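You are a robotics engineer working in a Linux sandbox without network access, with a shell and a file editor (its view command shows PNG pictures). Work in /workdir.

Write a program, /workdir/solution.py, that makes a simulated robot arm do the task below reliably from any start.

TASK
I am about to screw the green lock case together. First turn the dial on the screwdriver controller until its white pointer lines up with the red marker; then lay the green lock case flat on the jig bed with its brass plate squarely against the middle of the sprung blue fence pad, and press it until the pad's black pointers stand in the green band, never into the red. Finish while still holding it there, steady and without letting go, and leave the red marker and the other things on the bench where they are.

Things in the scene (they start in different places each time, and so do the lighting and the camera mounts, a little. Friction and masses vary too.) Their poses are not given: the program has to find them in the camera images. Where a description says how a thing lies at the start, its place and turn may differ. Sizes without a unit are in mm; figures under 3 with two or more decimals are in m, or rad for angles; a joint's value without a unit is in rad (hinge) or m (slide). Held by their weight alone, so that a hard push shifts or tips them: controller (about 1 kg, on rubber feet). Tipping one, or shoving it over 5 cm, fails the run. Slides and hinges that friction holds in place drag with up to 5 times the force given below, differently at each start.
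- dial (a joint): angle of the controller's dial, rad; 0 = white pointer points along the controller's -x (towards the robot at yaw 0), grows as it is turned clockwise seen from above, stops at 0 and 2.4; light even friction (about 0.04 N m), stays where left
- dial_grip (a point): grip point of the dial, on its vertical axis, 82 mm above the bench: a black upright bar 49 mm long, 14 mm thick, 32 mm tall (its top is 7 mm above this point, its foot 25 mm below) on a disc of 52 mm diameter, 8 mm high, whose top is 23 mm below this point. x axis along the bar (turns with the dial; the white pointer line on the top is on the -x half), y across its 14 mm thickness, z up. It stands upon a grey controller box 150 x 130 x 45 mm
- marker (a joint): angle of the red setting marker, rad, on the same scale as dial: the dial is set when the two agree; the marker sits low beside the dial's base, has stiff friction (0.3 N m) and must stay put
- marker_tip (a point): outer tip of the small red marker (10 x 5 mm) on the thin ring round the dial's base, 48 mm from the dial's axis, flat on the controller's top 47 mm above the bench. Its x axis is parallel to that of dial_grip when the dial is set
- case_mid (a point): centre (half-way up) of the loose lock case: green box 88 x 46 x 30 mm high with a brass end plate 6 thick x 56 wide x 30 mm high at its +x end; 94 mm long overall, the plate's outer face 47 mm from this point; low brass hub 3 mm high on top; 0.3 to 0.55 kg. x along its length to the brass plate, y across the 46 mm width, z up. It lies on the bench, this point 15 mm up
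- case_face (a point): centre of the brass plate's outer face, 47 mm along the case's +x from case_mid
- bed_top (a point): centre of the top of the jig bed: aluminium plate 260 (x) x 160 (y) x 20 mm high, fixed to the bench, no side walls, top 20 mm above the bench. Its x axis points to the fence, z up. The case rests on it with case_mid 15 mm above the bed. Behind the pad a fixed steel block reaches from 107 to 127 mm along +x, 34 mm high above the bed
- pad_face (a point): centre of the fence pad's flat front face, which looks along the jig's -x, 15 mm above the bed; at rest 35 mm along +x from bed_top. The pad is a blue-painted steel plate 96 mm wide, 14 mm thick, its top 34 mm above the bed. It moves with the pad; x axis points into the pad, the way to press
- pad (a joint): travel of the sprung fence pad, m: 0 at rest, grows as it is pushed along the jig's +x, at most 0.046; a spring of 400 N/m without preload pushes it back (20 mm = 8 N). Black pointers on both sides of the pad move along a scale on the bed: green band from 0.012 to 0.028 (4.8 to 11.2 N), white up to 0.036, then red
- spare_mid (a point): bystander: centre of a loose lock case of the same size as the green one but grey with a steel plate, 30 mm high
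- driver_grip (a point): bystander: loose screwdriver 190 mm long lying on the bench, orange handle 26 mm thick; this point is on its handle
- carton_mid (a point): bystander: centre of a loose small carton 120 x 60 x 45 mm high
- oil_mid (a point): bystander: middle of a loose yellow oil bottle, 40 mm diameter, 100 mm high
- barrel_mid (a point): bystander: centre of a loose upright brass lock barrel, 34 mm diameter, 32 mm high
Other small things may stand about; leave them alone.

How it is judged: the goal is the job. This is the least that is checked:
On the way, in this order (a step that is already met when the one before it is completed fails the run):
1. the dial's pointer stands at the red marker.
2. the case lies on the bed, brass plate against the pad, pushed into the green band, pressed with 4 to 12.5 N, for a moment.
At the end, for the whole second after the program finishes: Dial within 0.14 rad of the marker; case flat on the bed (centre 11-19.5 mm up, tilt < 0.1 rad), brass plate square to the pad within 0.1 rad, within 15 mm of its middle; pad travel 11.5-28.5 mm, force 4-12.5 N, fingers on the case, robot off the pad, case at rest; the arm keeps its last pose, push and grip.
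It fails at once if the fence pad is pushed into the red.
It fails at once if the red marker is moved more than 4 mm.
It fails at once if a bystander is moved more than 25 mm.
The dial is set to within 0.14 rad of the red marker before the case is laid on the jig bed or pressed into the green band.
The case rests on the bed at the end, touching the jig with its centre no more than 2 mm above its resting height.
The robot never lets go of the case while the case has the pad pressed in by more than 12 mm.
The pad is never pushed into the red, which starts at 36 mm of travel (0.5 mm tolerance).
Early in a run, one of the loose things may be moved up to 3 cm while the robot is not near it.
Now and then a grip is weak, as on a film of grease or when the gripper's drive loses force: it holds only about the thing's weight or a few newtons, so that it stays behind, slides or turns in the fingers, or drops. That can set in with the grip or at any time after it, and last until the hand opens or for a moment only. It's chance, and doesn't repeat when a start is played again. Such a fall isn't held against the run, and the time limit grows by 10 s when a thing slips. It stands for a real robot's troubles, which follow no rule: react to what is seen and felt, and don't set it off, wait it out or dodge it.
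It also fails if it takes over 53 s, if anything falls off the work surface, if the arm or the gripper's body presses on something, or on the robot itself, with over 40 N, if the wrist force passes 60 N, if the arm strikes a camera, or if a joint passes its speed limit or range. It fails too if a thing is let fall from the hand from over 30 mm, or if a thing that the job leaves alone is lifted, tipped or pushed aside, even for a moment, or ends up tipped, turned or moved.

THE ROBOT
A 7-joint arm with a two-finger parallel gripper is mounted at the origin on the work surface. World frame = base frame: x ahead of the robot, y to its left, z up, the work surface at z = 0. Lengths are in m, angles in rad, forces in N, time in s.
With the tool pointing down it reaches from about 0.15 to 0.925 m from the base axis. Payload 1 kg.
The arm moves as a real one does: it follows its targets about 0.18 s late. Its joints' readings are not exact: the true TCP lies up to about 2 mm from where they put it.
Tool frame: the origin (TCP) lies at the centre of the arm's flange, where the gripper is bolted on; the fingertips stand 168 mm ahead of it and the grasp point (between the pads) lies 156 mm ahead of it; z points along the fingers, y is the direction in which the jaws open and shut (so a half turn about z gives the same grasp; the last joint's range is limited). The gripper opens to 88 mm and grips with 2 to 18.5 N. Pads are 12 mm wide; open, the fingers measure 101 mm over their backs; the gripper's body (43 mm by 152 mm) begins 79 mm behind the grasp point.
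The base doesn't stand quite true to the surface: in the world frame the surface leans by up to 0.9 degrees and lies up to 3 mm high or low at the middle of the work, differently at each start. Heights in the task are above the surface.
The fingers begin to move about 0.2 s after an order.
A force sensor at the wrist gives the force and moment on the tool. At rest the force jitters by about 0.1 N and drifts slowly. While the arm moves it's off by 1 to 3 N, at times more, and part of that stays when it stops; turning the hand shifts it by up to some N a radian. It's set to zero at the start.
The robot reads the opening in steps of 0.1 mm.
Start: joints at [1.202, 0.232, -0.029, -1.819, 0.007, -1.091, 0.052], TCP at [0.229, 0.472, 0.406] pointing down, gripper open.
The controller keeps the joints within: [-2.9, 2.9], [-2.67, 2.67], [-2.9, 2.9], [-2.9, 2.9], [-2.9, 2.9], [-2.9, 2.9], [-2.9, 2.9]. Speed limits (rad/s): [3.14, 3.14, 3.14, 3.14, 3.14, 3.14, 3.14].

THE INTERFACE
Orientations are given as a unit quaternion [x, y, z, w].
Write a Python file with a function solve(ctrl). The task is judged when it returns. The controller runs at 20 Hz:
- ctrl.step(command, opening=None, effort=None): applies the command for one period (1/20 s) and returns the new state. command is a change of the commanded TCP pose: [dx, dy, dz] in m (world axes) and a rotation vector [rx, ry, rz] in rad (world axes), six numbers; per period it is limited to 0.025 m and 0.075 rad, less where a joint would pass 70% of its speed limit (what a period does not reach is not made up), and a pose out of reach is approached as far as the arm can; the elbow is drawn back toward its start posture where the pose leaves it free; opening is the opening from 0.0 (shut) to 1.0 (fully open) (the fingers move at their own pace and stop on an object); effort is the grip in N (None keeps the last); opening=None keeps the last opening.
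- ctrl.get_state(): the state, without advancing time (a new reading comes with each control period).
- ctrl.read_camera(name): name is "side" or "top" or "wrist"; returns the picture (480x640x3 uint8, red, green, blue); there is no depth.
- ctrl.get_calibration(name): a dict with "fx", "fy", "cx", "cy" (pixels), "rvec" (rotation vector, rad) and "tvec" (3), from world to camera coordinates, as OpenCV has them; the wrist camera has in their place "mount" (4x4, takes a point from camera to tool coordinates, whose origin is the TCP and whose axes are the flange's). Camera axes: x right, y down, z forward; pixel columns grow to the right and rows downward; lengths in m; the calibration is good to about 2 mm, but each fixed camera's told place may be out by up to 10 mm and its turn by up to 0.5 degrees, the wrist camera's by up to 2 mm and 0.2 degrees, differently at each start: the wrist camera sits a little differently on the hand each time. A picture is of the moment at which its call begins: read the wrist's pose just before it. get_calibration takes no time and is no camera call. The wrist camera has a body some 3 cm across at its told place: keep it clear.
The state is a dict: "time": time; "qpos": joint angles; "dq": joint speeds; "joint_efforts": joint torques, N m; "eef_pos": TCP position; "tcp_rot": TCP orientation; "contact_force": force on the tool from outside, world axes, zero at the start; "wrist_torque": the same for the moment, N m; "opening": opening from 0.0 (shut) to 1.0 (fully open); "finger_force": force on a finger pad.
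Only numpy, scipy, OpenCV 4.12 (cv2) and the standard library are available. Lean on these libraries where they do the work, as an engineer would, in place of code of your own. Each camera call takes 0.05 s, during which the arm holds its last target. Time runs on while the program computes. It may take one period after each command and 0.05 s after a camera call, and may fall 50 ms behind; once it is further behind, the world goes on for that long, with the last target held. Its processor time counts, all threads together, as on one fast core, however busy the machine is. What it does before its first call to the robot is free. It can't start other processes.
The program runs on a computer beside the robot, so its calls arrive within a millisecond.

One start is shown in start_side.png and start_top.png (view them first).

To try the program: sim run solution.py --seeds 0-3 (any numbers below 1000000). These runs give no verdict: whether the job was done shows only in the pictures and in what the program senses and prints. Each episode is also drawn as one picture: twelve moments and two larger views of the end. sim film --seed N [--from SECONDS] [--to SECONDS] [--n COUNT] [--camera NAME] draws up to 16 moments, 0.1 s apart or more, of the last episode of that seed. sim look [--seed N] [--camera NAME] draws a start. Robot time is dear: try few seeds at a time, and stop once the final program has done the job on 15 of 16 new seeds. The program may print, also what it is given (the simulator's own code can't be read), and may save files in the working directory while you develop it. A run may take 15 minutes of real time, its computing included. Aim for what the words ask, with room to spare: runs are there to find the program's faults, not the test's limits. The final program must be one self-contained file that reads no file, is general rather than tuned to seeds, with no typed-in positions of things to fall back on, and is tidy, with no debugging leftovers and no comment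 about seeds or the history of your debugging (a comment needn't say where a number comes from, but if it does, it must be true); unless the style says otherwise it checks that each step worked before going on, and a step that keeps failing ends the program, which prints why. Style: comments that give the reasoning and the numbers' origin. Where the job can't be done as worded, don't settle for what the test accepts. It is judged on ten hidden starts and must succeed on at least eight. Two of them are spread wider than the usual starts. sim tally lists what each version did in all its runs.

View /workdir/start_side.png

View /workdir/start_top.png

```bash
cd /workdir; ls -la; sim --help; sim run --help; sim look --help; sim film --help; nproc; python3 -c "import cv2,scipy,numpy;print(cv2.__version__,scipy.__version__,numpy.__version__)"
```

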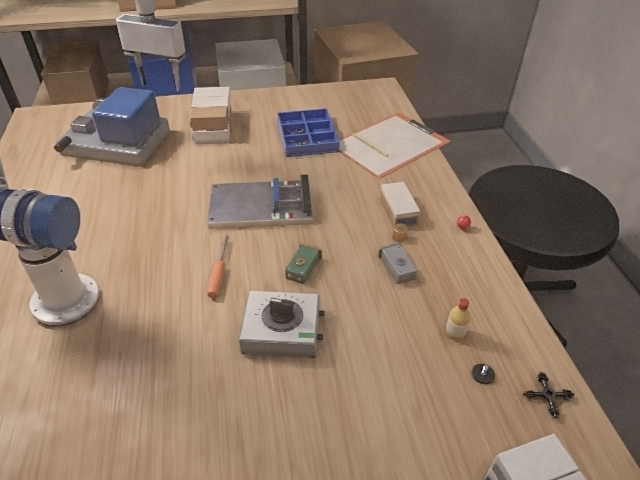

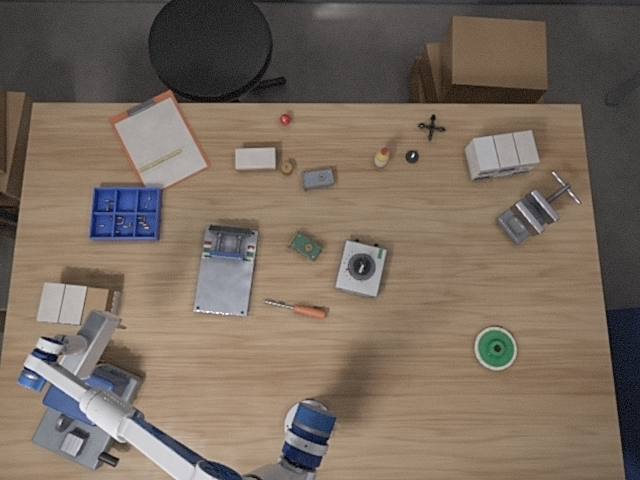

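```text
total 872
drwxr-xr-x  3 agent agent   4096 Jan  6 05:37 .
drwxr-xr-x 23 root  root    4096 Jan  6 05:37 ..
drwxr-xr-x  2 agent agent   4096 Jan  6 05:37 pics
-rw-r--r--  1 agent agent 410696 Jan  1  1970 start_side.png
-rw-r--r--  1 agent agent 464568 Jan  1  1970 start_top.png
usage: sim [-h] {run,look,film,tally} ...

positional arguments:
  {run,look,film,tally}

options:
  -h, --help            show this help message and exit
usage: sim run [-h] [--seeds SEEDS] [--film] program

positional arguments:
  program

options:
  -h, --help     show this help message and exit
  --seeds SEEDS
  --film
usage: sim look [-h] [--seed SEED] [--camera CAMERA]

options:
  -h, --help       show this help message and exit
  --seed SEED
  --camera CAMERA
usage: sim film [-h] [--seed SEED] [--from START] [--to STOP] [--n N]
                [--camera CAMERA]

options:
  -h, --help       show this help message and exit
  --seed SEED
  --from START
  --to STOP
  --n N
  --camera CAMERA
4
4.12.0 1.16.1 2.3.5
```

```bash
cd /workdir; ls pics; for s in 0 1 2 3; do sim look --seed $s --camera top; done; sim look --seed 0 --camera wrist; sim look --seed 1; ls pics; sim tally
```

```text
picture: /workdir/pics/look_1.png
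picture: /workdir/pics/look_2.png
picture: /workdir/pics/look_3.png
picture: /workdir/pics/look_4.png
picture: /workdir/pics/look_5.png
picture: /workdir/pics/look_6.png
look_1.png
look_2.png
look_3.png
look_4.png
look_5.png
look_6.png
no runs yet
```

```bash
cd /workdir; python3 -c "
import cv2,numpy as np
im=[cv2.imread(f'pics/look_{i}.png') for i in range(1,7)]
print([i.shape for i in im])
cv2.imwrite('m.png',np.vstack([np.hstack(im[:2]),np.hstack(im[2:4])]))"
```

View /workdir/m.png

View /workdir/pics/look_5.png

```text
[(480, 640, 3), (480, 640, 3), (480, 640, 3), (480, 640, 3), (480, 640, 3), (480, 640, 3)]
```

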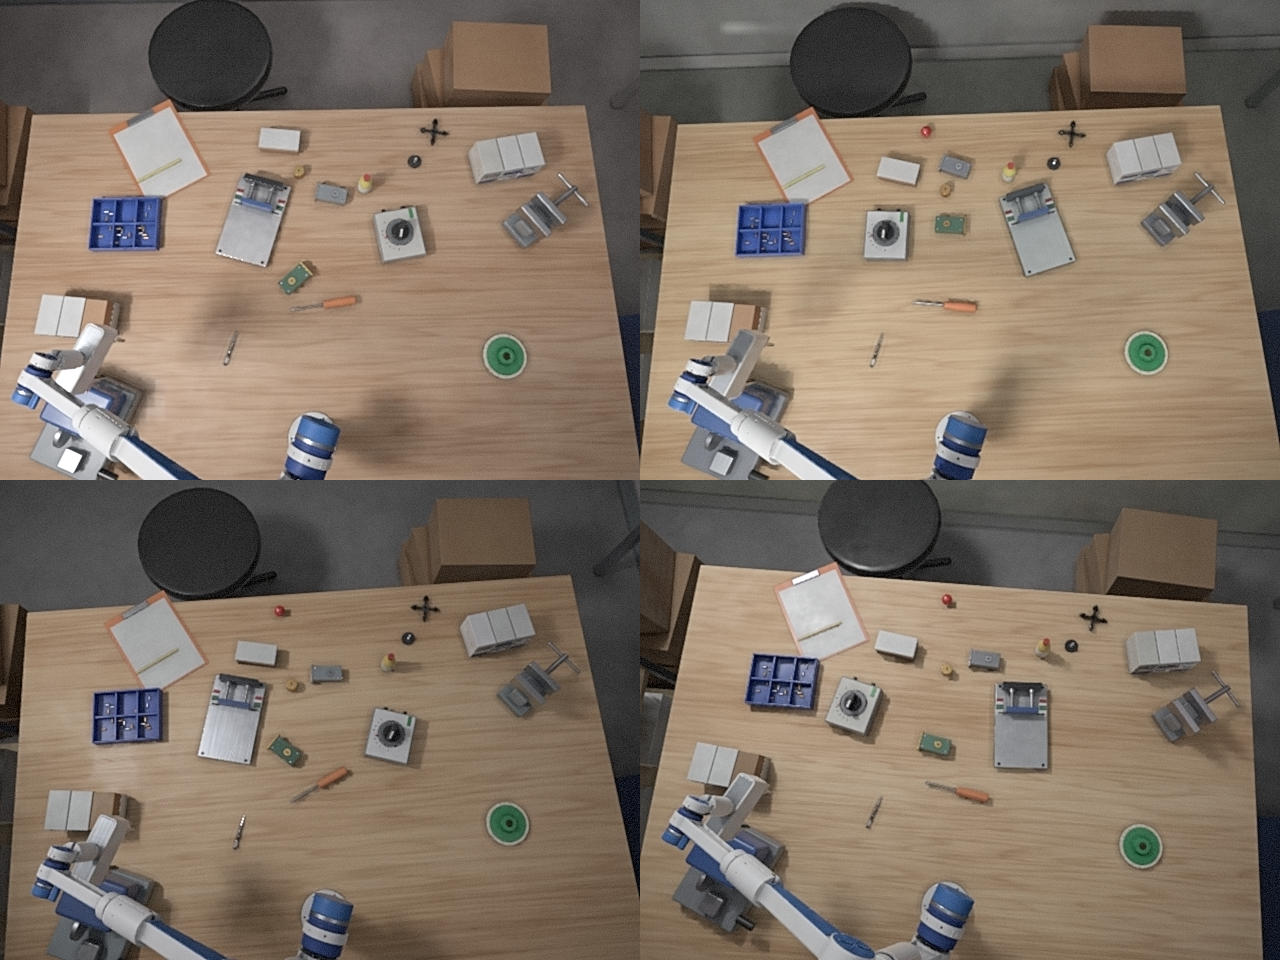

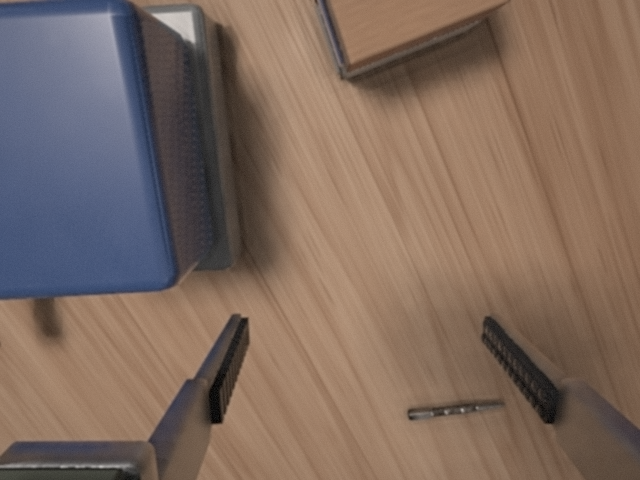

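```bash
cd /workdir; mkdir -p d; cat > probe0.py <<'E'
import numpy as np, cv2, pickle, time, os
def solve(ctrl):
    s=ctrl.get_state(); 
    d={'s':s}
    for n in ('top','side','wrist'):
        d[n]=(ctrl.read_camera(n),ctrl.get_calibration(n))
        print(n,d[n][1])
    print(s, os.getcwd())
    pickle.dump(d,open('/workdir/d/start_%d.pkl'%int(abs(d['top'][1]['tvec'][0])*1e6),'wb'))
E
time sim run probe0.py --seeds 0-1; ls d pics
```

```text
seed 0: ran (1.45 s)
  peaks (forces smoothed over 0.04 s; joint_speed as a share of its limit): {'wrist_N': 0.01, 'joint_speed': 0.0}
  printed:
    top {'fx': 479.8987180133886, 'fy': 479.8987180133886, 'cx': 324.1152495282205, 'cy': 238.89874204980336, 'rvec': array([ 2.07243544, -2.12576174,  0.22763461]), 'tvec': array([-0.02712249,  0.5600605 ,  1.34058417])}
    side {'fx': 527.1121715183692, 'fy': 527.1121715183692, 'cx': 318.8750633194949, 'cy': 241.38322649707933, 'rvec': array([ 2.32342729, -0.1893828 ,  0.08267991]), 'tvec': array([-0.55051695,  0.09590144,  1.15742582])}
    wrist {'fx': 420.64017712700917, 'fy': 420.64017712700917, 'cx': 322.12656120682664, 'cy': 247.83643638630372, 'mount': array([[ 2.57933011e-05, -9.62991194e-01, -2.69532853e-01,
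             7.14018996e-02],
           [ 9.99999513e-01, -2.40998998e-04,  9.56741259e-04,
            -1.71200888e-02],
           [-9.86290555e-04, -2.69532747e-01,  9.62990719e-01,
             2.02073649e-02],
           [ 0.00000000e+00,  0.00000000e+00,  0.00000000e+00,
             1.00000000e+00]])}
    {'time': 0.0, 'qpos': array([ 1.20247252,  0.23215948, -0.02856912, -1.81942945,  0.00759198,
           -1.09074949,  0.05215537]), 'dq': array([-0.00084492, -0.00020701, -0.0006016 , -0.00062258,  0.00071493,
            0.00262957, -0.00046846]), 'joint_efforts': array([ -0.05354548, -11.08318279,  -0.39043523,   6.5831225 ,
            -0.22479616,   0.01588113,   0.02892006]), 'eef_pos': array([0.22917851, 0.47247748, 0.4056401 ]), 'tcp_rot': array([ 8.47519590e-01,  5.30764011e-01, -3.09001068e-04,  1.19449110e-04]), 'contact_force': array([0., 0., 0.]), 'wrist_torque': array([-0.00300176, -0.00194165, -0.00451512]), 'finger_force': 0.0, 'opening': 1.0006695415342715} /workdir
seed 1: ran (1.45 s)
  peaks (forces smoothed over 0.04 s; joint_speed as a share of its limit): {'wrist_N': 0.01, 'joint_speed': 0.0}
  printed:
    top {'fx': 479.8987180133886, 'fy': 479.8987180133886, 'cx': 324.1152495282205, 'cy': 238.89874204980336, 'rvec': array([ 2.06370917, -2.1410313 ,  0.22303577]), 'tvec': array([0.00137396, 0.55147338, 1.36307083])}
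    side {'fx': 527.1121715183692, 'fy': 527.1121715183692, 'cx': 318.8750633194949, 'cy': 241.38322649707933, 'rvec': array([ 2.34286798, -0.23893261,  0.05259744]), 'tvec': array([-0.54553495,  0.12224587,  1.16116594])}
    wrist {'fx': 420.64017712700917, 'fy': 420.64017712700917, 'cx': 322.12656120682664, 'cy': 247.83643638630372, 'mount': array([[ 2.57933011e-05, -9.62991194e-01, -2.69532853e-01,
             7.14020044e-02],
           [ 9.99999513e-01, -2.40998998e-04,  9.56741259e-04,
            -1.71204351e-02],
           [-9.86290555e-04, -2.69532747e-01,  9.62990719e-01,
             2.02041279e-02],
           [ 0.00000000e+00,  0.00000000e+00,  0.00000000e+00,
             1.00000000e+00]])}
    {'time': 0.0, 'qpos': array([ 1.20251742,  0.23217692, -0.02861245, -1.81946718,  0.00761077,
           -1.09101691,  0.05208506]), 'dq': array([-5.41131442e-04, -5.49278700e-06,  6.80715027e-04,  8.85445321e-04,
            1.99546549e-04,  1.02751601e-03,  6.33423334e-04]), 'joint_efforts': array([ -0.16234637, -10.81975087,  -0.40781679,   6.67273492,
            -0.20540388,   0.04447055,   0.02844881]), 'eef_pos': array([0.22915662, 0.47243861, 0.40561617]), 'tcp_rot': array([ 8.47502514e-01,  5.30791154e-01, -4.42657671e-04,  2.09496266e-04]), 'contact_force': array([0., 0., 0.]), 'wrist_torque': array([ 0.00445557, -0.01019413,  0.00301604]), 'finger_force': 0.0, 'opening': 1.0006695415342715} /workdir
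2 run
d:
start_1373.pkl
start_27122.pkl

pics:
look_1.png
look_2.png
look_3.png
look_4.png
look_5.png
look_6.png

real	0m3.826s
user	0m0.025s
sys	0m0.013s
```

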